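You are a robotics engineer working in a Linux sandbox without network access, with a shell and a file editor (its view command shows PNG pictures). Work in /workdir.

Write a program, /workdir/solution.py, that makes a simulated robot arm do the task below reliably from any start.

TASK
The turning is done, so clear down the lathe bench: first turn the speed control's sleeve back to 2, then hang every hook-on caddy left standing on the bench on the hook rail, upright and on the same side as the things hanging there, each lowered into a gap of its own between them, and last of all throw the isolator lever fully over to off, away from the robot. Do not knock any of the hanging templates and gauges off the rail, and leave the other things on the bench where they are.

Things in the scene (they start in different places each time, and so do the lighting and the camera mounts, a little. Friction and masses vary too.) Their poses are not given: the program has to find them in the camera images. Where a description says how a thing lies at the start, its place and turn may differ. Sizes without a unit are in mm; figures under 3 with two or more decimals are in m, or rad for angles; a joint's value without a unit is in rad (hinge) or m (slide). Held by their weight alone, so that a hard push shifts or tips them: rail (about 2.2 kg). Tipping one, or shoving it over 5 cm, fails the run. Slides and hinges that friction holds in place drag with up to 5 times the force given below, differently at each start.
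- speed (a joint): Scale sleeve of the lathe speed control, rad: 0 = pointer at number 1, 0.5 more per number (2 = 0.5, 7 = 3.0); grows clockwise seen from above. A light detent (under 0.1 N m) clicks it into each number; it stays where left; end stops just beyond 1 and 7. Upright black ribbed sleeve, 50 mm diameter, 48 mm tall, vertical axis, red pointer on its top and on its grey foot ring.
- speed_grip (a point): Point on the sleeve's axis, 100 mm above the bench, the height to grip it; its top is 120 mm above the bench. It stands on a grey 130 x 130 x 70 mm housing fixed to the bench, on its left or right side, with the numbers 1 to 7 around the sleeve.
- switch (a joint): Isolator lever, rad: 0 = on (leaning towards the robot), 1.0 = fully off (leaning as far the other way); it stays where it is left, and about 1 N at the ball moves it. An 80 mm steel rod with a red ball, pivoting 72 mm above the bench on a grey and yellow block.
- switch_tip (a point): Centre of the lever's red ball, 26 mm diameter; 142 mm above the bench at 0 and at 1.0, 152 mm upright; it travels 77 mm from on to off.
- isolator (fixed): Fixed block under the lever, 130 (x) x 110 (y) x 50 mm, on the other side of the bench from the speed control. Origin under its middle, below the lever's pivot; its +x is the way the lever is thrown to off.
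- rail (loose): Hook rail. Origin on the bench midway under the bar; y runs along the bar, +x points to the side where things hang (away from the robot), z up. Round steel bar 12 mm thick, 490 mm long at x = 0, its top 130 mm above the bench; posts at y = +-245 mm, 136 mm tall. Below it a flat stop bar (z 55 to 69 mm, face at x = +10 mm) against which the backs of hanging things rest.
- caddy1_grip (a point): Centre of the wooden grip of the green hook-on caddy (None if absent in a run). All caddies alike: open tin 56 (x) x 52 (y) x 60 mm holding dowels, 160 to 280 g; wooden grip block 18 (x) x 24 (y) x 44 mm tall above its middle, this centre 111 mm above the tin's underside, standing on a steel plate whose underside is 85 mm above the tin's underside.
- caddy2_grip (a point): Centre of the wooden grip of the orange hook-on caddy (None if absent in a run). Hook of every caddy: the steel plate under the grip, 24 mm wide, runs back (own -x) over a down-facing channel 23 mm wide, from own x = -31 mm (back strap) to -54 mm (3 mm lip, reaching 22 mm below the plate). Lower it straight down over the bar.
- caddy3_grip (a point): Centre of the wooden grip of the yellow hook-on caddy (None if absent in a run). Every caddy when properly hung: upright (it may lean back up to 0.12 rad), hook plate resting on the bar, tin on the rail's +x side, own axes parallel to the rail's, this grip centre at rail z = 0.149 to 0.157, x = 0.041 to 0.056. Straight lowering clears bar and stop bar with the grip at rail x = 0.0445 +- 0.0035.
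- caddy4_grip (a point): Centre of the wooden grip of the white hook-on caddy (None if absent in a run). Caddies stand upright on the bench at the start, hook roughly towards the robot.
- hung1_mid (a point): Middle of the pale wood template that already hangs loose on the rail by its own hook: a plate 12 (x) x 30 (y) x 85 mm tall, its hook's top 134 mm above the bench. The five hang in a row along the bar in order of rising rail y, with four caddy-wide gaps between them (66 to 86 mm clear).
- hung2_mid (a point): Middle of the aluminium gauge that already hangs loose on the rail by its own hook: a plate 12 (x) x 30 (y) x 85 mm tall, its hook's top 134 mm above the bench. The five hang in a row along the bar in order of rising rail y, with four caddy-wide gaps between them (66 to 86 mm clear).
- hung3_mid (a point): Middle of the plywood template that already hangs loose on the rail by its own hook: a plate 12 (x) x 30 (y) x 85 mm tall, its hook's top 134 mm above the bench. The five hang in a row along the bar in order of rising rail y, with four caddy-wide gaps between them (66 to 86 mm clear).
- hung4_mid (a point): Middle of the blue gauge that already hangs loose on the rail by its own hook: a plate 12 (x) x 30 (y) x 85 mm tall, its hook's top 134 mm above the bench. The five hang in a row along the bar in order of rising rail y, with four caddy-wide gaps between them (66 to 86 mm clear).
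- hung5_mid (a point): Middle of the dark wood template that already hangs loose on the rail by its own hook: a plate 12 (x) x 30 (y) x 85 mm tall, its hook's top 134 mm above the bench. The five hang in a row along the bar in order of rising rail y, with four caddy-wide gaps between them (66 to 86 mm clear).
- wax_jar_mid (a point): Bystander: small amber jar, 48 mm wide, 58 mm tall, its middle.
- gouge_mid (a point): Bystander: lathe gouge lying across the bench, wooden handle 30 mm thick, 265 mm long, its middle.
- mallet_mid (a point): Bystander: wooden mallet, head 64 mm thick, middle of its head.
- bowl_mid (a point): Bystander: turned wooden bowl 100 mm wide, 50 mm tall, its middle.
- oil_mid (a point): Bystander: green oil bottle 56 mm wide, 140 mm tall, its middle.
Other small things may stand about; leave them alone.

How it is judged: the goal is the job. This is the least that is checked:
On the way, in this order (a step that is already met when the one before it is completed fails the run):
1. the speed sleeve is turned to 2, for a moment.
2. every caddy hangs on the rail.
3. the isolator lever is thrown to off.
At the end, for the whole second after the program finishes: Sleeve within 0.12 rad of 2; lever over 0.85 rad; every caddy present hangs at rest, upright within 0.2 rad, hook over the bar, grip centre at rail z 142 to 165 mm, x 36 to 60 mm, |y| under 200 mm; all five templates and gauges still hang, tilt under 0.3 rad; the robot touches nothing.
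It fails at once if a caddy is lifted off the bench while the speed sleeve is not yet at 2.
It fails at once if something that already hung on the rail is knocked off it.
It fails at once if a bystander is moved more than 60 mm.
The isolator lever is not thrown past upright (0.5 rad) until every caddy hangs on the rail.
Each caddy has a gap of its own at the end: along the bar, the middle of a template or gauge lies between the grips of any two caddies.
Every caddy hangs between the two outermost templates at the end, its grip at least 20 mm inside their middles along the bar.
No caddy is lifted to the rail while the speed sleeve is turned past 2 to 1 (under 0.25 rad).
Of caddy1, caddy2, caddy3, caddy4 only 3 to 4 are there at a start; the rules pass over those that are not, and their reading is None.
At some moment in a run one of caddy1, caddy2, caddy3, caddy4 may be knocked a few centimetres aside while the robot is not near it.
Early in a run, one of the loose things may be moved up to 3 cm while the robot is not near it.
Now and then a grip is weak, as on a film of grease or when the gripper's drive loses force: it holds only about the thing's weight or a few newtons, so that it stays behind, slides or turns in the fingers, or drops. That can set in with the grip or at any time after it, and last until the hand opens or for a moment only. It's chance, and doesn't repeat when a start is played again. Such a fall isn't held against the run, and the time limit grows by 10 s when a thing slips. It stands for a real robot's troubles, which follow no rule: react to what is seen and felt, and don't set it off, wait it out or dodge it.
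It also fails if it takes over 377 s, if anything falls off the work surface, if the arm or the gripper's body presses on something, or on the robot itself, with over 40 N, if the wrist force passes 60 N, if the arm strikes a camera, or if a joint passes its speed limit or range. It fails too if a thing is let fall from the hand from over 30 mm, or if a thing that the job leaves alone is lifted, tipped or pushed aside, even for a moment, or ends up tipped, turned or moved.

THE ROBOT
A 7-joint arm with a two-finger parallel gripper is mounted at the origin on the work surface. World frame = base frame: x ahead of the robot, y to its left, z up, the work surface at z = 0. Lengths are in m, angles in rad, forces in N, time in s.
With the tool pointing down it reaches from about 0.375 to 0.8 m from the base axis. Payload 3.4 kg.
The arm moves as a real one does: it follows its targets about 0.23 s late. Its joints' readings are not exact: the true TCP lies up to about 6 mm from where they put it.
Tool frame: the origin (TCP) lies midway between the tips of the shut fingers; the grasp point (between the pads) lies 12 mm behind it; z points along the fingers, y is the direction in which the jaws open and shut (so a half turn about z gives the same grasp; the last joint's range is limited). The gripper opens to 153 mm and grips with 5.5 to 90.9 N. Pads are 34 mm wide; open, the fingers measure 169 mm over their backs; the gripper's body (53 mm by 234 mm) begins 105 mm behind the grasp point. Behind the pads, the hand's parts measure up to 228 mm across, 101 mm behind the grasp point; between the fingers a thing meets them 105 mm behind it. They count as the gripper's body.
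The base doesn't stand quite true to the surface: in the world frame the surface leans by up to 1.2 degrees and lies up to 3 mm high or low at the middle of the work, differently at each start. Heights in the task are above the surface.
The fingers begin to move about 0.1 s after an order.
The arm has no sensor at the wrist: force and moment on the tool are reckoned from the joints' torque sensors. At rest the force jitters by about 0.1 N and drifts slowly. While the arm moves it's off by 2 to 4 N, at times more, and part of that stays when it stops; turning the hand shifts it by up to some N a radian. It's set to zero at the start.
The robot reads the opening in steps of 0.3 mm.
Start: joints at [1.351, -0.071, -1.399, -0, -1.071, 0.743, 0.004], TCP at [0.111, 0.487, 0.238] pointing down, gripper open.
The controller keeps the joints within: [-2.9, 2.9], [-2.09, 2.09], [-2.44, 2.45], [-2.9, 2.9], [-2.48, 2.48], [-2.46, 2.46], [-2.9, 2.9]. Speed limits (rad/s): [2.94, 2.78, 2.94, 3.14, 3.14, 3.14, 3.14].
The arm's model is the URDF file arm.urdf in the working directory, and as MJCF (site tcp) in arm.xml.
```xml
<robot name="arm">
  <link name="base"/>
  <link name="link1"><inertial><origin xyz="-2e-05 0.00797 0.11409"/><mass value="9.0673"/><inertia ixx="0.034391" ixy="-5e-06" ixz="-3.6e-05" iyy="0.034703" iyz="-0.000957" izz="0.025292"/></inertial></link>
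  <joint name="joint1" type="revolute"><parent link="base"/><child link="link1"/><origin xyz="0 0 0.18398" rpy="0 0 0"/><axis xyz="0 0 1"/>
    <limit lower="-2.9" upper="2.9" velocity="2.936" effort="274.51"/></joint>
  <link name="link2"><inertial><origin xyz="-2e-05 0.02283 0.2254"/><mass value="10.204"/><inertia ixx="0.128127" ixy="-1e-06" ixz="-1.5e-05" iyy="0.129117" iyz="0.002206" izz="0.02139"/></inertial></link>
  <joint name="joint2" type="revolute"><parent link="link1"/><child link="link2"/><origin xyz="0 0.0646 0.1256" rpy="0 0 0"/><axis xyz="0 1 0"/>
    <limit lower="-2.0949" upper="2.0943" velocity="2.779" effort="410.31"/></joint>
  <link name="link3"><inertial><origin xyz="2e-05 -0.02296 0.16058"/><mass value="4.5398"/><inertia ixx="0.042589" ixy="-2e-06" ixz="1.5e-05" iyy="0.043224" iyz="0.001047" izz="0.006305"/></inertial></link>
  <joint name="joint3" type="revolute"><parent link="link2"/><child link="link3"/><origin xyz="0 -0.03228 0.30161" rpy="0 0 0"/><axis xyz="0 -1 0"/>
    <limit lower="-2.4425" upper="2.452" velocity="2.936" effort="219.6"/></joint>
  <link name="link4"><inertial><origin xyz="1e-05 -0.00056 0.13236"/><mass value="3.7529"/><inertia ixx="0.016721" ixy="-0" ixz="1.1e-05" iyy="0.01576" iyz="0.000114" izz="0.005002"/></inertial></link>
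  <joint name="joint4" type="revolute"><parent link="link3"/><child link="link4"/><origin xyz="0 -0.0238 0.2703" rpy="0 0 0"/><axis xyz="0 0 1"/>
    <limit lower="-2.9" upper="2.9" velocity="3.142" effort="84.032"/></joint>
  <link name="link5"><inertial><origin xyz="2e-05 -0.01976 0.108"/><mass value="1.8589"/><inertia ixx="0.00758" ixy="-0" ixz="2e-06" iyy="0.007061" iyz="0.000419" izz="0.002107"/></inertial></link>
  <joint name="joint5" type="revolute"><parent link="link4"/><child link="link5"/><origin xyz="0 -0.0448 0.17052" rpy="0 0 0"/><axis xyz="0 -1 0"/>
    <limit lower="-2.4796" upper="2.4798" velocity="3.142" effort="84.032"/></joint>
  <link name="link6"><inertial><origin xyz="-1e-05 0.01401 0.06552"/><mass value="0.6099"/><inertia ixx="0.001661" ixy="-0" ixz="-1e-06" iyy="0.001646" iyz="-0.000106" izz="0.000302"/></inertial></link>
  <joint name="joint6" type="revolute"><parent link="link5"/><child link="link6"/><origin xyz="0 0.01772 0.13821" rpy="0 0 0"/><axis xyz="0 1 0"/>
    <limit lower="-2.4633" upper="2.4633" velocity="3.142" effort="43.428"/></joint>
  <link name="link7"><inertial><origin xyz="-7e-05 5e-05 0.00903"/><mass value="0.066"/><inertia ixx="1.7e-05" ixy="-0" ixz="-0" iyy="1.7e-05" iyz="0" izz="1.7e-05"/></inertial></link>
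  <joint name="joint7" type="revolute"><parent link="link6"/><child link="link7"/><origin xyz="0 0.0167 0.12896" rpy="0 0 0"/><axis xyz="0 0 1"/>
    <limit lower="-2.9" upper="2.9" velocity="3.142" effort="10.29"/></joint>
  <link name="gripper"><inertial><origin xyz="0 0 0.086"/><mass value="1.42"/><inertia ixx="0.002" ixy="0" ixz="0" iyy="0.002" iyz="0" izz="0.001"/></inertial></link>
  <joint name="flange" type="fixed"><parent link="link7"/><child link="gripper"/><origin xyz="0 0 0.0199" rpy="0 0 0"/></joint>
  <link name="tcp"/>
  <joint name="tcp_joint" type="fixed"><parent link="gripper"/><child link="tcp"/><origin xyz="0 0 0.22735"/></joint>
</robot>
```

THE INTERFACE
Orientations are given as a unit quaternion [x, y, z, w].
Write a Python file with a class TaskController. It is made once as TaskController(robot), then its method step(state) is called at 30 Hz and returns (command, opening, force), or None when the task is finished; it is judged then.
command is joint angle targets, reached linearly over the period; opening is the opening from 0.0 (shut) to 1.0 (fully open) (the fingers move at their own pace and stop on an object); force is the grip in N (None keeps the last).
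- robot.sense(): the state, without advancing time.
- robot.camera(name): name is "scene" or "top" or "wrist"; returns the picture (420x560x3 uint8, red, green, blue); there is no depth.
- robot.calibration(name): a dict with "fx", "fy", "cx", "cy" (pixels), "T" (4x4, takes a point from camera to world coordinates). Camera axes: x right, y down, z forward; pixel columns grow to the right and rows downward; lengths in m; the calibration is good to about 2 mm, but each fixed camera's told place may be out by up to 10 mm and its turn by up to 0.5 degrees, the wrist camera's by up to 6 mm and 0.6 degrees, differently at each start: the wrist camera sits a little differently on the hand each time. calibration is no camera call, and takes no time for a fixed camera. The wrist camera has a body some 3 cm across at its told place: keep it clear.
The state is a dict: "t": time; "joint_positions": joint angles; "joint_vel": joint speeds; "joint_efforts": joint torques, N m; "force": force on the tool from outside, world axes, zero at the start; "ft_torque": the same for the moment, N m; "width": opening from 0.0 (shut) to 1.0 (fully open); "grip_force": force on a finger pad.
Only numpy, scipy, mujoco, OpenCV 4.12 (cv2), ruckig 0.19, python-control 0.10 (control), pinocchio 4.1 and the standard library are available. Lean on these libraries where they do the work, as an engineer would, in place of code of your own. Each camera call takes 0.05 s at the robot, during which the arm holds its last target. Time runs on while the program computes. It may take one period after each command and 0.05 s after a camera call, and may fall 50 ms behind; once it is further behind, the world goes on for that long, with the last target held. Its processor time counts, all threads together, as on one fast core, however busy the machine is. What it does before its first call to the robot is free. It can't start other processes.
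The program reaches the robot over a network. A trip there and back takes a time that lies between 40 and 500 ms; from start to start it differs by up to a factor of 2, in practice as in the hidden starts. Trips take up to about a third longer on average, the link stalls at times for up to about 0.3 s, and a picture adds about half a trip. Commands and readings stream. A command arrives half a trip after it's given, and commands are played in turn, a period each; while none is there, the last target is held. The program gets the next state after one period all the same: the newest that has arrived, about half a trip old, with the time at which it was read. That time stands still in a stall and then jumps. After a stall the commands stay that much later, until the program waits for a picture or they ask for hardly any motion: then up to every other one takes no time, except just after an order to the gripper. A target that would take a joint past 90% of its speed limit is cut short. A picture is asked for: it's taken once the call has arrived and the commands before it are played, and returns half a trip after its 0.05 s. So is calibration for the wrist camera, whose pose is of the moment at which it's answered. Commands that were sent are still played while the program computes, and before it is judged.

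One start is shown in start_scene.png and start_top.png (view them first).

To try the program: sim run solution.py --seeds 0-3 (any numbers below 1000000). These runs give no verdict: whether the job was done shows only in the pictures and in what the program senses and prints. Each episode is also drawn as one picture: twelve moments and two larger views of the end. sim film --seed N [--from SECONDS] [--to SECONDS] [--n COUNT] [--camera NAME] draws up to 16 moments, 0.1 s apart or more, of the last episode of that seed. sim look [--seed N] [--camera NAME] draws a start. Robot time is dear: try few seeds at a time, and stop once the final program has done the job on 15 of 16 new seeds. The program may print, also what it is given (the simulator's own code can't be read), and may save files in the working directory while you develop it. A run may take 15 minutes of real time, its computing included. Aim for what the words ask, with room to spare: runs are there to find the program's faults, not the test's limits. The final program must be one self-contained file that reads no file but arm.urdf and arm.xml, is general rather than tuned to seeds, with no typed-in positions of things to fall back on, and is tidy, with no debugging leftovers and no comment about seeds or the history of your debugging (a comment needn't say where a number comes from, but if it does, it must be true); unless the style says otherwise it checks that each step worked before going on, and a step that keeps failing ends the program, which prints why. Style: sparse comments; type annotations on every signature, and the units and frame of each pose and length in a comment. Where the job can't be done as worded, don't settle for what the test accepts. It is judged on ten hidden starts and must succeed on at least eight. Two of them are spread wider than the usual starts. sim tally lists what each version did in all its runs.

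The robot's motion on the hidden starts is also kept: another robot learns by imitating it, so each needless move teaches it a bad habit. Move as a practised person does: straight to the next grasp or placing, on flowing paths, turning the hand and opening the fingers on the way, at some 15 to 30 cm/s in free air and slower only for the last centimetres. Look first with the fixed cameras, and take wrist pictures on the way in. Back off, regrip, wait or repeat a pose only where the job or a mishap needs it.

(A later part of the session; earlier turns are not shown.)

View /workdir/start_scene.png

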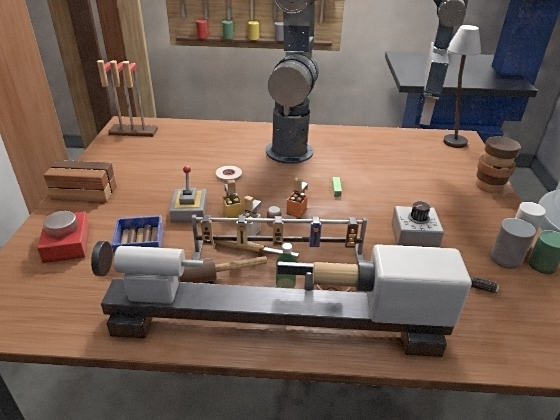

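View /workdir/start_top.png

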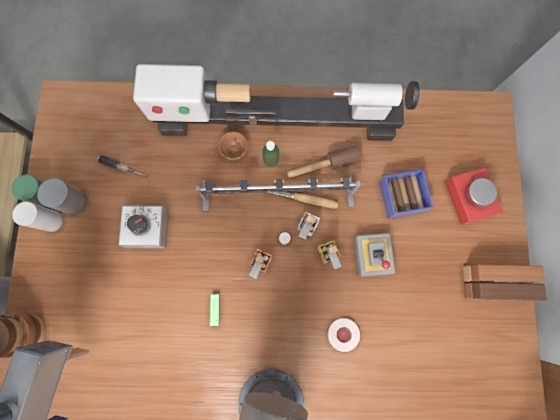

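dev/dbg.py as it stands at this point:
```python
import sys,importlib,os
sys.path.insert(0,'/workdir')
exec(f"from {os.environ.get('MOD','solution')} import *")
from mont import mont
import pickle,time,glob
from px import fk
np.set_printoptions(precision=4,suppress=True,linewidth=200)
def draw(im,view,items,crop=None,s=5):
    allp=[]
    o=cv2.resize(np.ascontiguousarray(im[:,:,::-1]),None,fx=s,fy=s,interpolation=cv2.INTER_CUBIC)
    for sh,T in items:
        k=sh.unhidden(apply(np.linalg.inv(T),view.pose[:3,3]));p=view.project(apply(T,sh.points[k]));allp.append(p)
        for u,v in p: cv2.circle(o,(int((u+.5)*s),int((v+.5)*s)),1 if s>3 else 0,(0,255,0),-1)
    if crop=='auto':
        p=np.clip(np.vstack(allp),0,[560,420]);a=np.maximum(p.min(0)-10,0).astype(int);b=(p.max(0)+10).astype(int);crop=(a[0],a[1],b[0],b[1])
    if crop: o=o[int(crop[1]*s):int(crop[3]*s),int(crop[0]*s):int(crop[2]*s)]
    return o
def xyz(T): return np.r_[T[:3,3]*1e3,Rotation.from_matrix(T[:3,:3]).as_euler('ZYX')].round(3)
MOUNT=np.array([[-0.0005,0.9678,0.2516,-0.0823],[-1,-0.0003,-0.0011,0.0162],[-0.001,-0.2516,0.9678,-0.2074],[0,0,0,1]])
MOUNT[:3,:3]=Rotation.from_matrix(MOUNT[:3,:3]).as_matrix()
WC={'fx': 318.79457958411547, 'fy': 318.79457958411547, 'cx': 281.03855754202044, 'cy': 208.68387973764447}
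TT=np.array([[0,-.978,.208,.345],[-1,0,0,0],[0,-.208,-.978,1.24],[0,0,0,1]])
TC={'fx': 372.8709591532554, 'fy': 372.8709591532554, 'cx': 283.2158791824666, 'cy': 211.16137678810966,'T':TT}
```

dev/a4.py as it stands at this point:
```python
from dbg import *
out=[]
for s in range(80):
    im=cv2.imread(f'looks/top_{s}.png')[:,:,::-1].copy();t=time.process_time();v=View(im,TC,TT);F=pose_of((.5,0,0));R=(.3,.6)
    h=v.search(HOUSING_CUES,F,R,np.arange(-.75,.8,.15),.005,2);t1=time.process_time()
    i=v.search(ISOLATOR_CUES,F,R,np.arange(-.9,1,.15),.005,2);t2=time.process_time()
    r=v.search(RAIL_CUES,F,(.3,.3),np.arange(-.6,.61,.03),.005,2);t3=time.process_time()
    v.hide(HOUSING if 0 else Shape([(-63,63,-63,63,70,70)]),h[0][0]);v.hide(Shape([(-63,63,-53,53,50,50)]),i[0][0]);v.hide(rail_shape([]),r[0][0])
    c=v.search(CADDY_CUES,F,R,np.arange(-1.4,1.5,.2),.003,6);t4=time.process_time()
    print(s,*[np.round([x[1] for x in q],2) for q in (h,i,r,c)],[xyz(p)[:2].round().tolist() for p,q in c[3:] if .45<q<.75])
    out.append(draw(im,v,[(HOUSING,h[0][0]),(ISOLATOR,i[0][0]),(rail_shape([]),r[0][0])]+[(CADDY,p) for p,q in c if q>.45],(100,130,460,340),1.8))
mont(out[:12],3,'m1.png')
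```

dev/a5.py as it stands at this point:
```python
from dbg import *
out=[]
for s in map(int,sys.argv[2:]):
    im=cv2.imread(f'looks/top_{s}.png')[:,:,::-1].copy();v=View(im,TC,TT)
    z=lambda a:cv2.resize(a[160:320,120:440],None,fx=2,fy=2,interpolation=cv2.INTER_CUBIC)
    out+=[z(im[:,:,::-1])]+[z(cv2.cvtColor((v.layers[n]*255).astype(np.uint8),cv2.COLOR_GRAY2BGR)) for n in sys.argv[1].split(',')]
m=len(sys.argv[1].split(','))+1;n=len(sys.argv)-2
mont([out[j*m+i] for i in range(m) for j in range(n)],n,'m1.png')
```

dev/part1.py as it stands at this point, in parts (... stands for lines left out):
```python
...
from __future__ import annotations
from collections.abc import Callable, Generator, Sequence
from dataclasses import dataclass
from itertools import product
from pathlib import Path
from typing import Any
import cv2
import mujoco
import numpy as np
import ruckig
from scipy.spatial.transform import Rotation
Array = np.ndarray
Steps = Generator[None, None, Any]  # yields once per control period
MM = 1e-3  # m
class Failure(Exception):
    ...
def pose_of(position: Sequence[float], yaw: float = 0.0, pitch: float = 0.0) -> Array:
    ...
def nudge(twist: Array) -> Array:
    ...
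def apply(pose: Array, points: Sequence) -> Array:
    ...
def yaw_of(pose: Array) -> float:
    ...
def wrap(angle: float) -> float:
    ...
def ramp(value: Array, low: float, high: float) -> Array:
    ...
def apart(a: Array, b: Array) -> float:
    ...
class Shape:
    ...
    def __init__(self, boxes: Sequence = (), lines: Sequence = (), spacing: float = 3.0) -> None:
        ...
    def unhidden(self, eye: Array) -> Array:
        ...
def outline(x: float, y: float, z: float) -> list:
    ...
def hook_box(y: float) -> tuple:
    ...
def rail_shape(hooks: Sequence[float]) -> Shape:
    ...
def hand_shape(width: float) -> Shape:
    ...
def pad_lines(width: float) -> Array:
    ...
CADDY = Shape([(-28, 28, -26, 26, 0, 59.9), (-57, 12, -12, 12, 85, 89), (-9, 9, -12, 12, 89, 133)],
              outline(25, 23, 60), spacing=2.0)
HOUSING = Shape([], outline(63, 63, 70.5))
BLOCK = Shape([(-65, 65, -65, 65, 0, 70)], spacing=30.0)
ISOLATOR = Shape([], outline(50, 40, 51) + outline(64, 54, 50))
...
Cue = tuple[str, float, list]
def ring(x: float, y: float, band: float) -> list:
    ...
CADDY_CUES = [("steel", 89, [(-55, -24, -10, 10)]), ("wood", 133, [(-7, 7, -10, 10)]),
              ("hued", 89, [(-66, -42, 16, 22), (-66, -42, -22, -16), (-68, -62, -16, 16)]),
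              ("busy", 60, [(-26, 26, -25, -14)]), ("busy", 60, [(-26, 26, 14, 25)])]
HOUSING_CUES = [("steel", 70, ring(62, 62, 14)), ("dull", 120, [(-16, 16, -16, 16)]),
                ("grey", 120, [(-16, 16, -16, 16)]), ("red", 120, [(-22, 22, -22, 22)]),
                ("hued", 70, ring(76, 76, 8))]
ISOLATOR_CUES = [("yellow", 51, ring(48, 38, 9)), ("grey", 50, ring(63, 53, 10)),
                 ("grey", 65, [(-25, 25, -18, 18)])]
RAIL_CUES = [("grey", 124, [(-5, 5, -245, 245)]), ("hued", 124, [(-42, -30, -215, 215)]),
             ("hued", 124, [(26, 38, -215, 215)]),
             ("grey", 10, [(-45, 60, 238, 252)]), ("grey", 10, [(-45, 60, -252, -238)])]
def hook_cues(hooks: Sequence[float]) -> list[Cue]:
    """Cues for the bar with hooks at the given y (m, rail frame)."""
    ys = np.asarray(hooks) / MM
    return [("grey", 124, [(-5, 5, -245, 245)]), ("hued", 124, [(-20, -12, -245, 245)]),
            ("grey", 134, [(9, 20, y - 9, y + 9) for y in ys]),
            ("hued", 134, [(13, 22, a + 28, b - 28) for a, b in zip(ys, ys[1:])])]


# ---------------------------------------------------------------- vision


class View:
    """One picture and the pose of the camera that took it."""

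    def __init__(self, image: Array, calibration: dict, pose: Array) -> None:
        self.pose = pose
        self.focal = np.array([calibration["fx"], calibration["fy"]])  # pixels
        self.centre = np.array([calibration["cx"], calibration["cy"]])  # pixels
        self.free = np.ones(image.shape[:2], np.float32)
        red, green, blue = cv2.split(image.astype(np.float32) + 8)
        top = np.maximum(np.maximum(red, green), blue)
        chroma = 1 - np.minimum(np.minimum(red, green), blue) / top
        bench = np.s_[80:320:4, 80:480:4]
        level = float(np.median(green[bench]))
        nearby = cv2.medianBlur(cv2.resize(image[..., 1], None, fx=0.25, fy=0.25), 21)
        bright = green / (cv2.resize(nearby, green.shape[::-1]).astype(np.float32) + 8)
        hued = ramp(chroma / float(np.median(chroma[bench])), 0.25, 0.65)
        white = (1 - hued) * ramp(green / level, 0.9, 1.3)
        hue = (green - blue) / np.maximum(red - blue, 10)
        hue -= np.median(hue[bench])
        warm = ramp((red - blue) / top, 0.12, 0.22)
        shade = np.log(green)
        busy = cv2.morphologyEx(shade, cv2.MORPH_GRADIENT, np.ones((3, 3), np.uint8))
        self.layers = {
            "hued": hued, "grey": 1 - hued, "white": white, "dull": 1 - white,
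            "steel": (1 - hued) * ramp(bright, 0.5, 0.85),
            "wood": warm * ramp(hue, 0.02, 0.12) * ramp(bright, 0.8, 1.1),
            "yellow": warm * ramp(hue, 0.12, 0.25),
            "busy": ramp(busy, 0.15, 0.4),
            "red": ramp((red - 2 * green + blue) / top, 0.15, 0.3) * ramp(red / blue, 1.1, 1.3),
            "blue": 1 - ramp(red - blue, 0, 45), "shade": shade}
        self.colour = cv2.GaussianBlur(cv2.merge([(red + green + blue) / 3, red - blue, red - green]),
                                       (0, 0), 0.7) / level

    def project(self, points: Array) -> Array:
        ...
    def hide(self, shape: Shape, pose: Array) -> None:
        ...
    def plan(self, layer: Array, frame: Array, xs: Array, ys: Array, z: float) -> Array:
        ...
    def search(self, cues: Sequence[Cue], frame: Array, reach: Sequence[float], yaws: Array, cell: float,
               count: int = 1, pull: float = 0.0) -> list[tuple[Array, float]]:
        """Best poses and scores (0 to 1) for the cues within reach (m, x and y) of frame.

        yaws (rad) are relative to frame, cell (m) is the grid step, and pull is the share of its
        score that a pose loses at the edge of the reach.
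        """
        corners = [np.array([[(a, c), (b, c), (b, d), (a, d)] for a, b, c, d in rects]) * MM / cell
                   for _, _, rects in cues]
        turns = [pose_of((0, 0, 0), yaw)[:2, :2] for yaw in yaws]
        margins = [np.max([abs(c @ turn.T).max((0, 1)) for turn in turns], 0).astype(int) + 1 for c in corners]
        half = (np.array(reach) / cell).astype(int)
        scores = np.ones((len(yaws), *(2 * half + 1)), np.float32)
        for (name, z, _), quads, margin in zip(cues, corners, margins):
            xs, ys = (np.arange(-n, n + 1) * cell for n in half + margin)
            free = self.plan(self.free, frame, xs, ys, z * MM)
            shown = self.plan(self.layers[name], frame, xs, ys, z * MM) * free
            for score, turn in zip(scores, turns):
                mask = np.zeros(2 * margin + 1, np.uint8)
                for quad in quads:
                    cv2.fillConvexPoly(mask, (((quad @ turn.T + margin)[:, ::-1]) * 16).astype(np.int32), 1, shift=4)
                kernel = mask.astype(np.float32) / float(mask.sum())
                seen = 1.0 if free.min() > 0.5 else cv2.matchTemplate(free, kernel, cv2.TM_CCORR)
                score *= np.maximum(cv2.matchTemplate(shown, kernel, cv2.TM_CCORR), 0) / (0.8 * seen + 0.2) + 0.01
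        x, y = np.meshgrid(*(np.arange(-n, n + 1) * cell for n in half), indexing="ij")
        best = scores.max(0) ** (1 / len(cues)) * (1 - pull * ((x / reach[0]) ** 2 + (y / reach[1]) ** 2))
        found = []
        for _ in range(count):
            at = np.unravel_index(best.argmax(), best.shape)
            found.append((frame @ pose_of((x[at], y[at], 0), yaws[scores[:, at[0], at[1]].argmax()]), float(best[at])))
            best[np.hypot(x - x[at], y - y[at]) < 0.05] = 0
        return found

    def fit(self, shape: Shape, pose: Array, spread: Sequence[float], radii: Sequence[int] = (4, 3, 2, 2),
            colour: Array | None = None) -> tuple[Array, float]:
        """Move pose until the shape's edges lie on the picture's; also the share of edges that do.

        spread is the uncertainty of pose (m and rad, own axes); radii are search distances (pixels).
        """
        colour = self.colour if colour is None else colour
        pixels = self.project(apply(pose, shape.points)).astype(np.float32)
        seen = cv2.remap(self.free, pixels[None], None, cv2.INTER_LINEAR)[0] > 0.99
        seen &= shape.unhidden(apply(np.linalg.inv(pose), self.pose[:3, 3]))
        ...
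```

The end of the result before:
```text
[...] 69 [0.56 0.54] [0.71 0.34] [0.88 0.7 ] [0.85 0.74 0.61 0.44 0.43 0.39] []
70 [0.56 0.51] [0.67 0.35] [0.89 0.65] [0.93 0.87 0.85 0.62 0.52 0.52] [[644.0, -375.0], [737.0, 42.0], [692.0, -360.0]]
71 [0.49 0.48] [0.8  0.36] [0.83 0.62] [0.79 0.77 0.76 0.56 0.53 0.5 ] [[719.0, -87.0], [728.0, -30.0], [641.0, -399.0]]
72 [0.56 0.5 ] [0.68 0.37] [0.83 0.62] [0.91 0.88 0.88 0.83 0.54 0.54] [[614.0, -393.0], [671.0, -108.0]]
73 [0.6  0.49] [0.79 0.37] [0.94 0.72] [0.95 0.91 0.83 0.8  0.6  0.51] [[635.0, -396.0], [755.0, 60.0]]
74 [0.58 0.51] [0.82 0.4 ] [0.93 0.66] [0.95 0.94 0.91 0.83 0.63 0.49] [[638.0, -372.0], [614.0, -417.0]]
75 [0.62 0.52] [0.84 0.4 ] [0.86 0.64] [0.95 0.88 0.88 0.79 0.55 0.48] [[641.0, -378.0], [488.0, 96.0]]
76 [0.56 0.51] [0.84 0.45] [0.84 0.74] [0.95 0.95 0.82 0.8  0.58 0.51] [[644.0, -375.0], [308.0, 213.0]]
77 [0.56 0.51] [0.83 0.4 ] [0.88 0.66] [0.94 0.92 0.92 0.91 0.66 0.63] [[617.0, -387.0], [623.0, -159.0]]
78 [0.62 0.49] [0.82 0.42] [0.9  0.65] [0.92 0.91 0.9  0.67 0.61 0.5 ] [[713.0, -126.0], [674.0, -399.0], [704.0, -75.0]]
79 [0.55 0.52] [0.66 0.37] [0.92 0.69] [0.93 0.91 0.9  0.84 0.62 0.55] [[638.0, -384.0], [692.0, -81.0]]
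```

```bash
cd /workdir/dev; cat > a6.py <<'E'
from dbg import *
out=[];rows=[]
def cuevals(v,cues,T):
    o=[]
    for n,z,rs in cues:
        o.append(np.concatenate([v.plan(v.layers[n],T,np.arange(a,b,1.)*MM,np.arange(c,d,1.)*MM,z*MM).ravel() for a,b,c,d in rs]).mean())
    return np.array(o)
for s in range(80):
    im=cv2.imread(f'looks/top_{s}.png')[:,:,::-1].copy();v=View(im,TC,TT);F=pose_of((.5,0,0));R=(.3,.6)
    h=v.search(HOUSING_CUES,F,R,np.arange(-.75,.8,.15),.005,2)
    if s%5==0 or h[0][1]-h[1][1]<.02: print(s,[(xyz(p)[:2].tolist(),cuevals(v,HOUSING_CUES,p).round(2)) for p,q in h])
    i=v.search(ISOLATOR_CUES,F,R,np.arange(-.9,1,.15),.005,2)
    r=v.search(RAIL_CUES,F,(.3,.3),np.arange(-.6,.61,.03),.005,2)
    v.hide(Shape([(-63,63,-63,63,70,70)]),h[0][0]);v.hide(Shape([(-63,63,-53,53,50,50)]),i[0][0]);v.hide(rail_shape([]),r[0][0])
    for p,q in v.search(CADDY_CUES,F,R,np.arange(-1.4,1.5,.2),.003,6):
        if .6<q<.76:
            u=v.project(apply(p,[-.01,0,.09]));o=draw(im,v,[(Shape([(-57,12,-12,12,89,89),(-9,9,-12,12,133,133)],spacing=4),p)],(int(u[0])-22,int(u[1])-22,int(u[0])+22,int(u[1])+22),4).copy()
            cv2.putText(o,f'{s} {q:.2f} f{v.fit(CADDY,p,[.003,.003,0,0,0,.1],(2,1))[1]:.2f}',(2,12),0,.45,(255,255,255));cv2.putText(o,' '.join(f'{int(x*99)}' for x in cuevals(v,CADDY_CUES,p)),(2,170),0,.5,(255,255,255));rows.append((q,o))
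rows.sort(key=lambda x:-x[0]);mont([o for q,o in rows],11,'m1.png')
E
MOD=part1 python a6.py
```

View /workdir/dev/m1.png

```text
0 [([455.0, -385.0], array([0.99, 1.  , 0.75, 0.13, 0.95], dtype=float32)), ([640.0, 335.0], array([0.51, 0.97, 0.65, 0.22, 0.88], dtype=float32))]
5 [([365.0, 345.0], array([0.98, 1.  , 0.73, 0.11, 0.9 ], dtype=float32)), ([445.0, -410.0], array([0.43, 0.93, 0.62, 0.17, 0.86], dtype=float32))]
10 [([700.0, -600.0], array([0.26, 0.69, 0.5 , 0.5 , 0.95], dtype=float32)), ([460.0, 380.0], array([0.97, 0.95, 0.71, 0.06, 0.97], dtype=float32))]
12 [([440.0, -370.0], array([0.92, 0.97, 0.88, 0.06, 0.76], dtype=float32)), ([755.0, -600.0], array([0.28, 0.7 , 0.32, 0.62, 0.9 ], dtype=float32))]
15 [([670.0, -600.0], array([0.23, 0.68, 0.46, 0.52, 0.88], dtype=float32)), ([410.0, 365.0], array([0.95, 1.  , 0.67, 0.05, 0.98], dtype=float32))]
19 [([565.0, 360.0], array([0.95, 1.  , 0.58, 0.07, 0.96], dtype=float32)), ([715.0, -600.0], array([0.27, 0.7 , 0.33, 0.62, 0.92], dtype=float32))]
20 [([460.0, 505.0], array([0.43, 0.88, 0.65, 0.17, 0.88], dtype=float32)), ([520.0, -210.0], array([0.98, 0.99, 0.72, 0.07, 0.97], dtype=float32))]
24 [([430.0, -455.0], array([0.98, 0.99, 0.8 , 0.07, 0.94], dtype=float32)), ([650.0, 245.0], array([0.39, 1.  , 0.77, 0.16, 0.92], dtype=float32))]
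25 [([735.0, -600.0], array([0.26, 0.81, 0.42, 0.53, 0.91], dtype=float32)), ([435.0, -375.0], array([0.94, 0.99, 0.83, 0.06, 0.8 ], dtype=float32))]
30 [([465.0, -270.0], array([0.95, 1.  , 0.81, 0.1 , 0.89], dtype=float32)), ([680.0, -600.0], array([0.25, 0.6 , 0.53, 0.49, 0.88], dtype=float32))]
35 [([360.0, -425.0], array([1.  , 1.  , 0.8 , 0.07, 0.91], dtype=float32)), ([670.0, -600.0], array([0.23, 0.7 , 0.34, 0.61, 0.84], dtype=float32))]
37 [([470.0, -445.0], array([0.99, 1.  , 0.78, 0.15, 0.83], dtype=float32)), ([590.0, 285.0], array([0.54, 0.92, 0.65, 0.25, 0.91], dtype=float32))]
38 [([460.0, 455.0], array([0.91, 0.97, 0.72, 0.08, 0.85], dtype=float32)), ([620.0, -270.0], array([0.48, 0.8 , 0.79, 0.15, 0.8 ], dtype=float32))]
40 [([320.0, 395.0], array([0.91, 1.  , 0.61, 0.16, 0.82], dtype=float32)), ([650.0, -600.0], array([0.23, 0.69, 0.54, 0.46, 0.86], dtype=float32))]
45 [([470.0, 315.0], array([0.97, 1.  , 0.7 , 0.15, 0.85], dtype=float32)), ([400.0, -430.0], array([0.43, 0.84, 0.66, 0.14, 0.92], dtype=float32))]
50 [([450.0, -410.0], array([0.99, 0.99, 0.84, 0.1 , 0.85], dtype=float32)), ([540.0, 330.0], array([0.44, 0.83, 0.71, 0.2 , 0.86], dtype=float32))]
55 [([440.0, 415.0], array([0.8 , 1.  , 0.71, 0.09, 0.89], dtype=float32)), ([705.0, -600.0], array([0.27, 0.7 , 0.51, 0.48, 0.9 ], dtype=float32))]
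59 [([765.0, -595.0], array([0.27, 0.78, 0.46, 0.53, 0.93], dtype=float32)), ([510.0, -245.0], array([0.99, 0.99, 0.82, 0.08, 0.91], dtype=float32))]
60 [([470.0, 465.0], array([0.9 , 1.  , 0.66, 0.1 , 0.86], dtype=float32)), ([700.0, -600.0], array([0.26, 0.71, 0.5 , 0.49, 0.9 ], dtype=float32))]
63 [([390.0, 445.0], array([0.93, 1.  , 0.76, 0.1 , 0.71], dtype=float32)), ([720.0, -600.0], array([0.26, 0.77, 0.41, 0.56, 0.89], dtype=float32))]
65 [([380.0, -410.0], array([0.98, 0.99, 0.79, 0.08, 0.89], dtype=float32)), ([410.0, 355.0], array([0.42, 0.76, 0.55, 0.22, 0.93], dtype=float32))]
69 [([415.0, -385.0], array([0.99, 0.99, 0.88, 0.08, 0.9 ], dtype=float32)), ([695.0, -600.0], array([0.25, 0.79, 0.51, 0.51, 0.86], dtype=float32))]
70 [([455.0, -360.0], array([0.92, 0.96, 0.76, 0.08, 0.89], dtype=float32)), ([715.0, -600.0], array([0.26, 0.7 , 0.32, 0.63, 0.89], dtype=float32))]
71 [([685.0, -600.0], array([0.23, 0.65, 0.35, 0.61, 0.78], dtype=float32)), ([245.0, -190.0], array([0.2 , 0.69, 0.31, 0.42, 1.  ], dtype=float32))]
75 [([365.0, 335.0], array([0.92, 1.  , 0.7 , 0.12, 0.99], dtype=float32)), ([700.0, -600.0], array([0.26, 0.64, 0.45, 0.55, 0.87], dtype=float32))]
```

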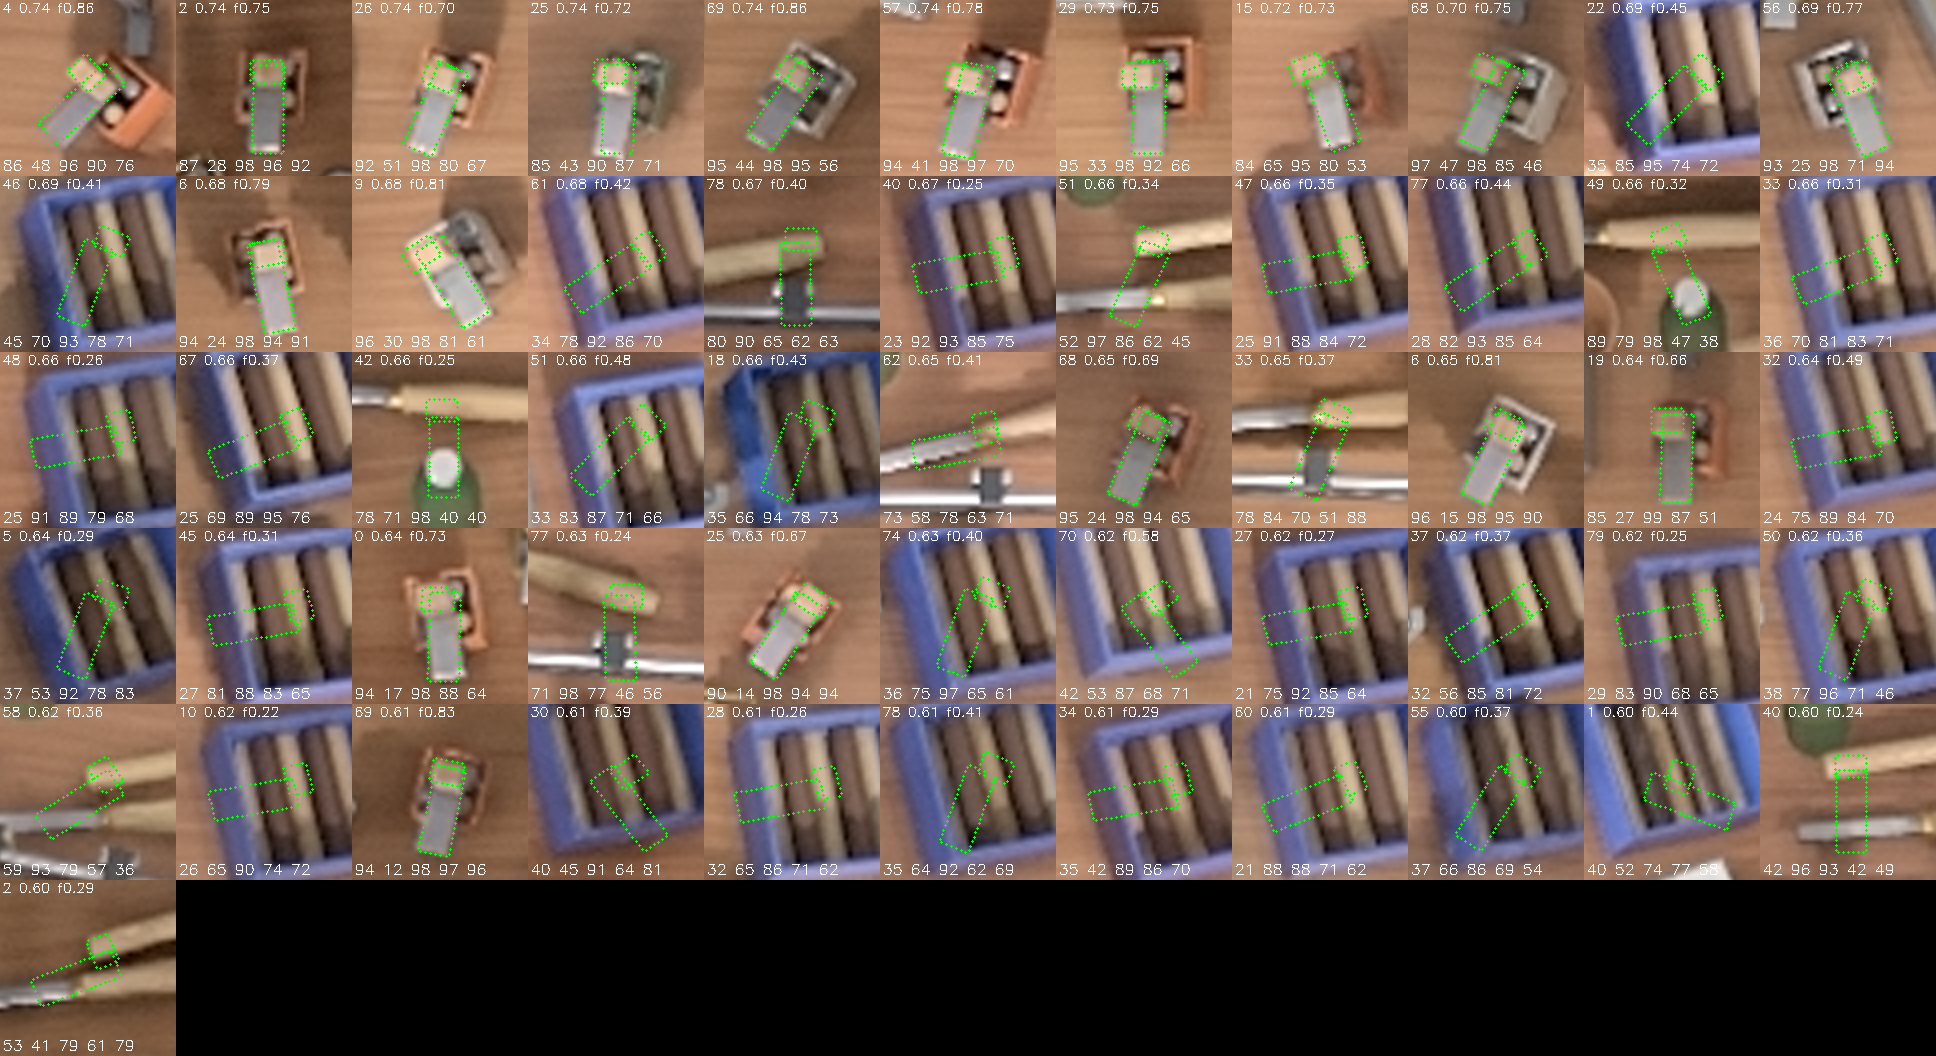

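```bash
cd /workdir/dev; python - <<'E'
s=open('part1.py').read()
a=s.index("# A cue:");b=s.index("# ---------------------------------------------------------------- vision")
s=s[:a]+'''# A cue: a colour layer, its weight, and the height and rectangles (x0, x1, y0, y1) that show it (mm, own frame).
Cue = tuple[str, float, float, list]


def ring(x: float, y: float, band: float) -> list:
    """Rectangles (mm) that form a band just inside the half sizes x and y."""
    return [(-x, x, y - band, y), (-x, x, -y, band - y), (x - band, x, -y, y), (-x, band - x, -y, y)]


CADDY_CUES = [("steel", 2, 89, [(-55, -24, -10, 10)]), ("wood", 1, 133, [(-7, 7, -10, 10)]),
              ("hued", 1, 89, [(-66, -42, 16, 22), (-66, -42, -22, -16), (-68, -62, -16, 16)]),
              ("busy", 0.5, 60, [(-26, 26, -25, -14)]), ("busy", 0.5, 60, [(-26, 26, 14, 25)])]
HOUSING_CUES = [("steel", 3, 70, ring(62, 62, 22)), ("dull", 1, 120, [(-16, 16, -16, 16)]),
                ("grey", 1, 120, [(-16, 16, -16, 16)]), ("hued", 2, 70, ring(76, 76, 8))]
ISOLATOR_CUES = [("yellow", 1, 51, ring(48, 38, 9)), ("grey", 1, 50, ring(63, 53, 10)),
                 ("grey", 1, 65, [(-25, 25, -18, 18)])]
RAIL_CUES = [("grey", 2, 124, [(-5, 5, -245, 245)]), ("hued", 1, 124, [(-42, -30, -215, 215)]),
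             ("hued", 1, 124, [(26, 38, -215, 215)]),
             ("grey", 1, 10, [(-45, 60, 238, 252)]), ("grey", 1, 10, [(-45, 60, -252, -238)])]


def hook_cues(hooks: Sequence[float]) -> list[Cue]:
    """Cues for the bar with hooks at the given y (m, rail frame)."""
    ys = np.asarray(hooks) / MM
    return [("grey", 2, 124, [(-5, 5, -245, 245)]), ("hued", 1, 124, [(-20, -12, -245, 245)]),
            ("grey", 1, 134, [(9, 20, y - 9, y + 9) for y in ys]),
            ("dull", 1, 134, [(-8, 8, y - 9, y + 9) for y in ys]),
            ("hued", 1, 134, [(13, 22, a + 28, b - 28) for a, b in zip(ys, ys[1:])])]


'''+s[b:]
s=s.replace("for _, _, rects in cues]","for *_, rects in cues]").replace("for (name, z, _), quads","for (name, weight, z, _), quads")
s=s.replace("score *= np.maximum(cv2.matchTemplate(shown, kernel, cv2.TM_CCORR), 0) / (0.8 * seen + 0.2) + 0.01","share = np.maximum(cv2.matchTemplate(shown, kernel, cv2.TM_CCORR), 0) / (0.8 * seen + 0.2)\n                score *= (share + 0.01) ** weight")
s=s.replace("** (1 / len(cues))","** (1 / sum(cue[1] for cue in cues))").replace("ramp(hue, 0.02, 0.12) * ramp(bright, 0.8, 1.1)","ramp(hue, -0.06, 0.08) * ramp(bright, 0.8, 1.15)")
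s=s.replace('''            best[np.hypot(x - x[at], y - y[at]) < 0.05] = 0
        return found
''','''            best[np.hypot(x - x[at], y - y[at]) < 0.05] = 0
        return found

    def find(self, shape: Shape, cues: Sequence[Cue], frame: Array, reach: Sequence[float], yaws: Array,
             cell: float, spread: Sequence[float], count: int = 1, pull: float = 0.0) -> list[tuple[Array, float]]:
        """Search by colour, then fit by edges; poses with the product of both scores, best first."""
        found = []
        for pose, score in self.search(cues, frame, reach, yaws, cell, count, pull):
            scale = self.focal[0] / np.linalg.norm(pose[:3, 3] - self.pose[:3, 3])  # pixels per m
            pose, support = self.fit(shape, pose, spread, (5, 3, 2, 2) if scale > 500 else (2, 2, 1))
            found.append((pose, score * support))
        return sorted(found, key=lambda item: -item[1])
''')
open('part1.py','w').write(s)
E
cat > a4.py <<'E'
from dbg import *
out=[];S=[.005,.005,0,0,0,.1]
for s in range(80):
    im=cv2.imread(f'looks/top_{s}.png')[:,:,::-1].copy();t=time.process_time();v=View(im,TC,TT);F=pose_of((.5,0,0));R=(.35,.65)
    h=v.find(HOUSING,HOUSING_CUES,F,R,np.arange(-.75,.8,.15),.005,S,3)
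    i=v.find(ISOLATOR,ISOLATOR_CUES,F,R,np.arange(-.9,1,.15),.005,S,2)
    r=v.find(rail_shape([]),RAIL_CUES,F,(.3,.3),np.arange(-.6,.61,.03),.005,S,1)
    v.hide(Shape([(-63,63,-63,63,70,70)]),h[0][0]);v.hide(Shape([(-63,63,-53,53,50,50)]),i[0][0]);v.hide(rail_shape([]),r[0][0])
    c=v.find(CADDY,CADDY_CUES,F,R,np.arange(-1.4,1.5,.2),.003,S,7);t4=time.process_time()
    print(s,*[np.round([x[1] for x in q],2) for q in (h,i,r,c)],round(t4-t,2),xyz(h[0][0])[[0,1,3]],xyz(i[0][0])[[0,1,3]])
E
MOD=part1 python a4.py
```

```text
0 [0.89 0.31 0.16] [0.67 0.17] [0.57] [0.75 0.71 0.68 0.66 0.17 0.1  0.09] 0.5 [ 456.361 -385.577   -0.042] [656.299 337.489  -0.082]
1 [0.5  0.47 0.25] [0.79 0.19] [0.58] [0.77 0.73 0.64 0.22 0.16 0.12 0.11] 0.42 [441.907 350.135  -0.072] [444.476 366.626  -0.08 ]
2 [0.8  0.48 0.2 ] [0.66 0.11] [0.66] [0.77 0.76 0.7  0.18 0.15 0.13 0.11] 0.42 [431.118 382.007   0.072] [ 418.11  -366.716   -0.247]
3 [0.75 0.45 0.03] [0.66 0.12] [0.72] [0.76 0.75 0.71 0.19 0.14 0.14 0.09] 0.43 [497.222 475.966  -0.048] [ 584.371 -263.534    0.291]
4 [0.87 0.44 0.15] [0.75 0.12] [0.73] [0.79 0.76 0.75 0.75 0.19 0.13 0.1 ] 0.44 [ 335.172 -372.94    -0.036] [402.966 345.866  -0.009]
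5 [0.9  0.46 0.23] [0.77 0.13] [0.59] [0.77 0.75 0.72 0.68 0.16 0.15 0.14] 0.43 [366.883 345.187   0.303] [ 458.369 -415.925   -0.146]
6 [0.9  0.53 0.23] [0.58 0.14] [0.69] [0.77 0.71 0.69 0.69 0.2  0.19 0.12] 0.41 [ 424.808 -350.513   -0.212] [502.078 387.553  -0.212]
7 [0.88 0.47 0.24] [0.71 0.11] [0.72] [0.79 0.78 0.77 0.22 0.15 0.13 0.12] 0.42 [568.443 370.814  -0.247] [ 362.625 -370.768   -0.48 ]
8 [0.92 0.42 0.19] [0.75 0.16] [0.58] [0.86 0.79 0.75 0.75 0.25 0.21 0.14] 0.43 [510.303 402.336  -0.022] [ 374.086 -339.519    0.043]
9 [0.89 0.43 0.23] [0.7  0.11] [0.6] [0.77 0.77 0.72 0.26 0.24 0.2  0.15] 0.42 [564.814 358.96   -0.172] [ 466.11  -390.447   -0.135]
10 [0.95 0.37 0.25] [0.78 0.16] [0.7] [0.79 0.71 0.67 0.58 0.19 0.19 0.15] 0.41 [460.873 383.017  -0.001] [ 472.206 -345.831    0.201]
11 [0.93 0.44 0.08] [0.84 0.12] [0.53] [0.79 0.74 0.69 0.23 0.21 0.2  0.11] 0.39 [414.526 380.509  -0.019] [ 377.597 -346.4     -0.26 ]
12 [0.8  0.5  0.26] [0.76 0.17] [0.73] [0.77 0.74 0.64 0.27 0.21 0.15 0.14] 0.38 [ 441.479 -377.06     0.169] [411.641 375.102   0.06 ]
13 [0.92 0.54 0.25] [0.68 0.12] [0.67] [0.81 0.74 0.66 0.65 0.18 0.14 0.11] 0.39 [ 440.044 -364.658   -0.298] [575.49  378.759  -0.292]
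14 [0.87 0.59 0.22] [0.78 0.12] [0.73] [0.79 0.78 0.76 0.7  0.18 0.14 0.13] 0.4 [ 336.783 -343.89     0.139] [393.87  403.703  -0.278]
15 [0.83 0.34 0.19] [0.63 0.1 ] [0.56] [0.75 0.74 0.62 0.19 0.13 0.07 0.07] 0.39 [412.146 365.512  -0.287] [ 369.332 -380.19    -0.014]
16 [0.96 0.52 0.29] [0.7  0.08] [0.56] [0.77 0.7  0.7  0.22 0.16 0.14 0.11] 0.4 [574.103 351.145   0.021] [ 435.677 -378.003   -0.324]
17 [0.88 0.31 0.28] [0.7 0.1] [0.67] [0.82 0.73 0.58 0.21 0.16 0.12 0.08] 0.41 [550.395 464.512   0.014] [ 594.098 -280.07     0.159]
18 [0.81 0.48 0.26] [0.74 0.12] [0.62] [0.81 0.76 0.74 0.25 0.19 0.17 0.1 ] 0.42 [506.428 323.563  -0.102] [ 395.786 -395.091    0.048]
19 [0.82 0.45 0.19] [0.69 0.09] [0.57] [0.78 0.65 0.55 0.23 0.16 0.16 0.14] 0.4 [566.714 359.277   0.039] [ 423.114 -364.096   -0.366]
20 [0.93 0.46 0.23] [0.7  0.12] [0.75] [0.76 0.73 0.71 0.7  0.16 0.11 0.09] 0.42 [ 520.843 -212.803    0.264] [475.301 515.689   0.307]
21 [0.94 0.49 0.12] [0.63 0.12] [0.63] [0.72 0.71 0.69 0.65 0.24 0.13 0.11] 0.44 [ 352.304 -377.634    0.107] [303.448 377.718  -0.11 ]
22 [0.88 0.54 0.21] [0.79 0.16] [0.62] [0.82 0.76 0.73 0.63 0.22 0.22 0.19] 0.44 [456.347 366.987  -0.152] [ 340.255 -377.751   -0.202]
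23 [0.86 0.43 0.23] [0.71 0.14] [0.6] [0.76 0.72 0.71 0.21 0.15 0.13 0.11] 0.43 [538.275 492.694  -0.206] [ 584.824 -258.977    0.01 ]
24 [0.93 0.37 0.06] [0.58 0.08] [0.57] [0.81 0.8  0.67 0.31 0.21 0.2  0.15] 0.41 [ 433.239 -460.169   -0.479] [666.578 249.932  -0.226]
25 [0.67 0.28 0.27] [0.63 0.11] [0.67] [0.68 0.64 0.57 0.15 0.14 0.12 0.09] 0.44 [ 438.758 -364.709   -0.138] [390.475 358.553   0.198]
26 [0.92 0.39 0.24] [0.54 0.1 ] [0.62] [0.7  0.62 0.61 0.14 0.13 0.11 0.1 ] 0.45 [475.557 304.529   0.168] [ 395.316 -407.836   -0.028]
27 [0.91 0.44 0.08] [0.67 0.12] [0.78] [0.74 0.72 0.7  0.22 0.16 0.15 0.13] 0.44 [ 433.45  -378.283    0.076] [375.314 357.53   -0.121]
28 [0.97 0.45 0.12] [0.67 0.11] [0.7] [0.82 0.8  0.73 0.25 0.15 0.14 0.11] 0.42 [ 413.8   -311.9      0.049] [527.783 403.614   0.066]
29 [0.94 0.53 0.09] [0.53 0.11] [0.67] [0.77 0.73 0.68 0.19 0.16 0.15 0.13] 0.42 [502.156 310.875   0.025] [ 488.372 -444.868    0.063]
30 [0.94 0.52 0.18] [0.69 0.15] [0.59] [0.76 0.76 0.74 0.73 0.2  0.17 0.16] 0.42 [ 465.109 -273.767    0.11 ] [451.54  469.815   0.099]
31 [0.92 0.47 0.26] [0.74 0.13] [0.59] [0.89 0.79 0.75 0.63 0.22 0.18 0.15] 0.4 [ 454.22  -335.608    0.181] [359.07  394.095   0.356]
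32 [0.91 0.5  0.2 ] [0.79 0.13] [0.71] [0.77 0.74 0.73 0.69 0.2  0.15 0.13] 0.4 [494.068 404.606  -0.075] [ 416.711 -348.045    0.119]
33 [0.9  0.46 0.16] [0.71 0.12] [0.66] [0.77 0.71 0.57 0.25 0.17 0.16 0.16] 0.41 [ 472.479 -415.783   -0.307] [584.036 341.85   -0.198]
34 [0.76 0.45 0.18] [0.76 0.16] [0.51] [0.79 0.7  0.69 0.25 0.13 0.11 0.1 ] 0.39 [521.234 395.823   0.058] [ 463.829 -355.157   -0.142]
35 [0.91 0.42 0.27] [0.75 0.13] [0.65] [0.8  0.71 0.66 0.66 0.19 0.19 0.15] 0.4 [ 359.899 -431.381   -0.313] [488.078 306.273  -0.37 ]
36 [0.87 0.49 0.23] [0.75 0.19] [0.62] [0.77 0.76 0.67 0.22 0.14 0.13 0.12] 0.41 [451.188 510.104   0.204] [ 616.304 -230.479    0.385]
37 [0.9  0.34 0.08] [0.54 0.17] [0.62] [0.79 0.77 0.72 0.21 0.21 0.13 0.11] 0.41 [ 472.184 -449.318   -0.425] [603.25  287.412  -0.039]
38 [0.87 0.57 0.17] [0.62 0.17] [0.74] [0.84 0.75 0.71 0.25 0.24 0.23 0.22] 0.42 [462.025 459.042   0.159] [ 636.892 -269.211    0.334]
39 [0.85 0.49 0.21] [0.75 0.17] [0.65] [0.81 0.73 0.72 0.67 0.13 0.12 0.12] 0.39 [410.455 399.87    0.281] [ 462.795 -319.247   -0.087]
40 [0.89 0.54 0.05] [0.76 0.18] [0.6] [0.77 0.76 0.71 0.67 0.24 0.22 0.14] 0.41 [320.636 400.332  -0.156] [ 360.118 -333.592    0.265]
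41 [0.91 0.44 0.16] [0.64 0.18] [0.67] [0.77 0.74 0.74 0.71 0.21 0.14 0.13] 0.41 [409.313 354.818   0.216] [ 446.148 -387.113   -0.064]
42 [0.93 0.52 0.26] [0.68 0.11] [0.69] [0.77 0.73 0.71 0.26 0.21 0.14 0.13] 0.41 [ 450.229 -353.097    0.072] [395.966 379.045  -0.062]
43 [0.9  0.46 0.29] [0.66 0.07] [0.6] [0.78 0.78 0.73 0.25 0.18 0.18 0.17] 0.41 [ 472.926 -430.117   -0.198] [614.828 322.427  -0.236]
44 [0.88 0.44 0.02] [0.84 0.13] [0.6] [0.72 0.69 0.68 0.29 0.18 0.16 0.13] 0.4 [411.146 383.409  -0.101] [ 425.264 -345.457    0.169]
45 [0.88 0.28 0.04] [0.65 0.16] [0.58] [0.79 0.78 0.72 0.25 0.25 0.15 0.13] 0.41 [473.545 317.324  -0.249] [ 409.23  -436.685   -0.33 ]
46 [0.89 0.26 0.26] [0.67 0.12] [0.63] [0.83 0.73 0.73 0.71 0.27 0.25 0.12] 0.4 [462.612 436.265  -0.185] [ 444.459 -317.72     0.187]
47 [0.92 0.3  0.2 ] [0.75 0.11] [0.72] [0.83 0.77 0.77 0.25 0.16 0.15 0.13] 0.41 [436.179 344.89   -0.104] [ 475.115 -400.516   -0.145]
48 [0.92 0.26 0.25] [0.78 0.13] [0.73] [0.81 0.77 0.75 0.71 0.24 0.15 0.14] 0.41 [ 480.106 -409.002    0.065] [479.723 321.837   0.172]
49 [0.94 0.45 0.06] [0.65 0.11] [0.59] [0.77 0.71 0.68 0.31 0.23 0.18 0.18] 0.41 [ 400.138 -321.01     0.078] [403.813 432.648   0.022]
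50 [0.93 0.32 0.24] [0.71 0.09] [0.65] [0.85 0.78 0.73 0.69 0.2  0.16 0.16] 0.42 [ 452.893 -416.404   -0.007] [559.092 335.943   0.111]
51 [0.91 0.57 0.27] [0.73 0.13] [0.49] [0.82 0.81 0.74 0.7  0.26 0.23 0.23] 0.39 [472.283 491.144  -0.037] [ 579.46 -242.86    0.04]
52 [0.91 0.51 0.24] [0.72 0.16] [0.79] [0.84 0.77 0.66 0.17 0.16 0.13 0.11] 0.39 [313.287 410.881   0.098] [ 360.822 -333.36    -0.09 ]
53 [0.91 0.51 0.17] [0.71 0.13] [0.59] [0.73 0.72 0.64 0.14 0.13 0.13 0.12] 0.39 [322.015 396.5     0.189] [ 389.786 -345.362    0.23 ]
54 [0.88 0.45 0.16] [0.73 0.17] [0.56] [0.84 0.69 0.66 0.16 0.13 0.12 0.12] 0.4 [619.237 339.175  -0.325] [ 500.158 -413.886    0.064]
55 [0.85 0.47 0.17] [0.78 0.1 ] [0.58] [0.86 0.77 0.69 0.22 0.21 0.15 0.11] 0.42 [438.693 417.536  -0.192] [ 407.856 -311.447   -0.066]
56 [0.7  0.47 0.12] [0.75 0.14] [0.69] [0.73 0.71 0.68 0.62 0.2  0.16 0.13] 0.41 [370.62  406.46    0.014] [ 493.887 -308.093    0.403]
57 [0.91 0.51 0.06] [0.82 0.16] [0.71] [0.79 0.78 0.68 0.2  0.19 0.19 0.13] 0.41 [ 414.883 -369.82    -0.296] [517.5   347.486  -0.344]
58 [0.92 0.46 0.1 ] [0.66 0.1 ] [0.55] [0.72 0.67 0.66 0.66 0.24 0.22 0.14] 0.4 [ 263.502 -354.125   -0.34 ] [514.667 355.913  -0.518]
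59 [0.85 0.58 0.17] [0.72 0.13] [0.68] [0.81 0.75 0.72 0.21 0.18 0.13 0.09] 0.42 [ 510.182 -248.922    0.219] [387.84  478.48    0.401]
60 [0.91 0.25 0.2 ] [0.8 0.2] [0.59] [0.72 0.7  0.69 0.64 0.16 0.13 0.12] 0.42 [469.995 465.658  -0.149] [ 479.282 -255.668   -0.202]
61 [0.94 0.42 0.27] [0.68 0.1 ] [0.69] [0.84 0.81 0.8  0.69 0.22 0.2  0.1 ] 0.39 [ 442.794 -353.16    -0.101] [462.229 385.245   0.138]
62 [0.92 0.48 0.21] [0.81 0.12] [0.66] [0.78 0.68 0.66 0.23 0.16 0.15 0.09] 0.41 [401.366 390.199   0.042] [ 457.255 -323.221   -0.129]
63 [0.82 0.48 0.25] [0.76 0.15] [0.52] [0.79 0.77 0.72 0.23 0.17 0.14 0.12] 0.4 [391.954 443.202   0.137] [ 399.567 -328.4     -0.096]
64 [0.91 0.38 0.23] [0.6  0.09] [0.54] [0.81 0.8  0.78 0.77 0.24 0.16 0.11] 0.4 [484.342 350.524  -0.341] [ 394.264 -397.803   -0.349]
65 [0.94 0.55 0.25] [0.62 0.15] [0.62] [0.8  0.78 0.72 0.2  0.15 0.13 0.11] 0.42 [ 377.418 -411.942    0.06 ] [436.104 357.81   -0.1  ]
66 [0.91 0.48 0.07] [0.82 0.18] [0.62] [0.78 0.75 0.71 0.71 0.19 0.16 0.16] 0.4 [ 347.41  -368.158   -0.333] [448.738 373.404  -0.293]
67 [0.95 0.54 0.23] [0.69 0.14] [0.63] [0.82 0.81 0.79 0.76 0.21 0.19 0.13] 0.42 [ 489.703 -383.247    0.007] [439.482 356.662  -0.067]
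68 [0.93 0.47 0.14] [0.64 0.1 ] [0.58] [0.74 0.68 0.59 0.26 0.13 0.12 0.08] 0.41 [ 295.133 -373.772   -0.262] [407.687 356.624   0.009]
69 [0.46 0.46 0.27] [0.68 0.12] [0.68] [0.81 0.76 0.69 0.14 0.12 0.1  0.08] 0.42 [510.343 330.972  -0.146] [514.39  345.985  -0.178]
70 [0.94 0.47 0.28] [0.59 0.1 ] [0.55] [0.78 0.72 0.64 0.32 0.24 0.15 0.11] 0.41 [ 452.588 -359.254    0.1  ] [529.244 391.446  -0.334]
71 [0.87 0.2  0.04] [0.78 0.1 ] [0.54] [0.64 0.59 0.57 0.21 0.2  0.16 0.11] 0.41 [ 437.005 -458.538   -0.338] [519.708 267.333  -0.197]
72 [0.89 0.47 0.24] [0.52 0.12] [0.56] [0.76 0.71 0.63 0.61 0.19 0.16 0.13] 0.4 [457.996 393.113  -0.353] [ 314.368 -364.981   -0.13 ]
73 [0.89 0.41 0.08] [0.67 0.09] [0.75] [0.79 0.77 0.76 0.66 0.26 0.12 0.12] 0.41 [ 330.722 -403.348   -0.159] [407.252 351.162  -0.162]
74 [0.9  0.59 0.28] [0.79 0.14] [0.67] [0.83 0.78 0.78 0.72 0.17 0.13 0.12] 0.43 [ 423.16  -306.953    0.212] [398.535 448.884  -0.108]
75 [0.57 0.47 0.11] [0.82 0.19] [0.49] [0.81 0.75 0.72 0.67 0.21 0.18 0.13] 0.47 [ 417.786 -375.503   -0.086] [ 418.667 -390.609   -0.096]
76 [0.92 0.35 0.3 ] [0.66 0.13] [0.56] [0.78 0.76 0.75 0.74 0.26 0.23 0.15] 0.45 [ 609.982 -223.496    0.092] [495.133 520.971   0.246]
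77 [0.92 0.47 0.07] [0.8 0.2] [0.59] [0.78 0.77 0.75 0.73 0.22 0.16 0.15] 0.42 [333.241 401.649  -0.006] [ 337.088 -325.924    0.101]
78 [0.92 0.51 0.24] [0.78 0.15] [0.71] [0.79 0.74 0.69 0.25 0.2  0.16 0.12] 0.42 [ 416.552 -438.217   -0.297] [516.563 306.65   -0.29 ]
79 [0.94 0.34 0.09] [0.49 0.11] [0.69] [0.75 0.73 0.7  0.67 0.18 0.15 0.09] 0.44 [ 343.05  -320.342    0.042] [444.16  425.569  -0.178]
```

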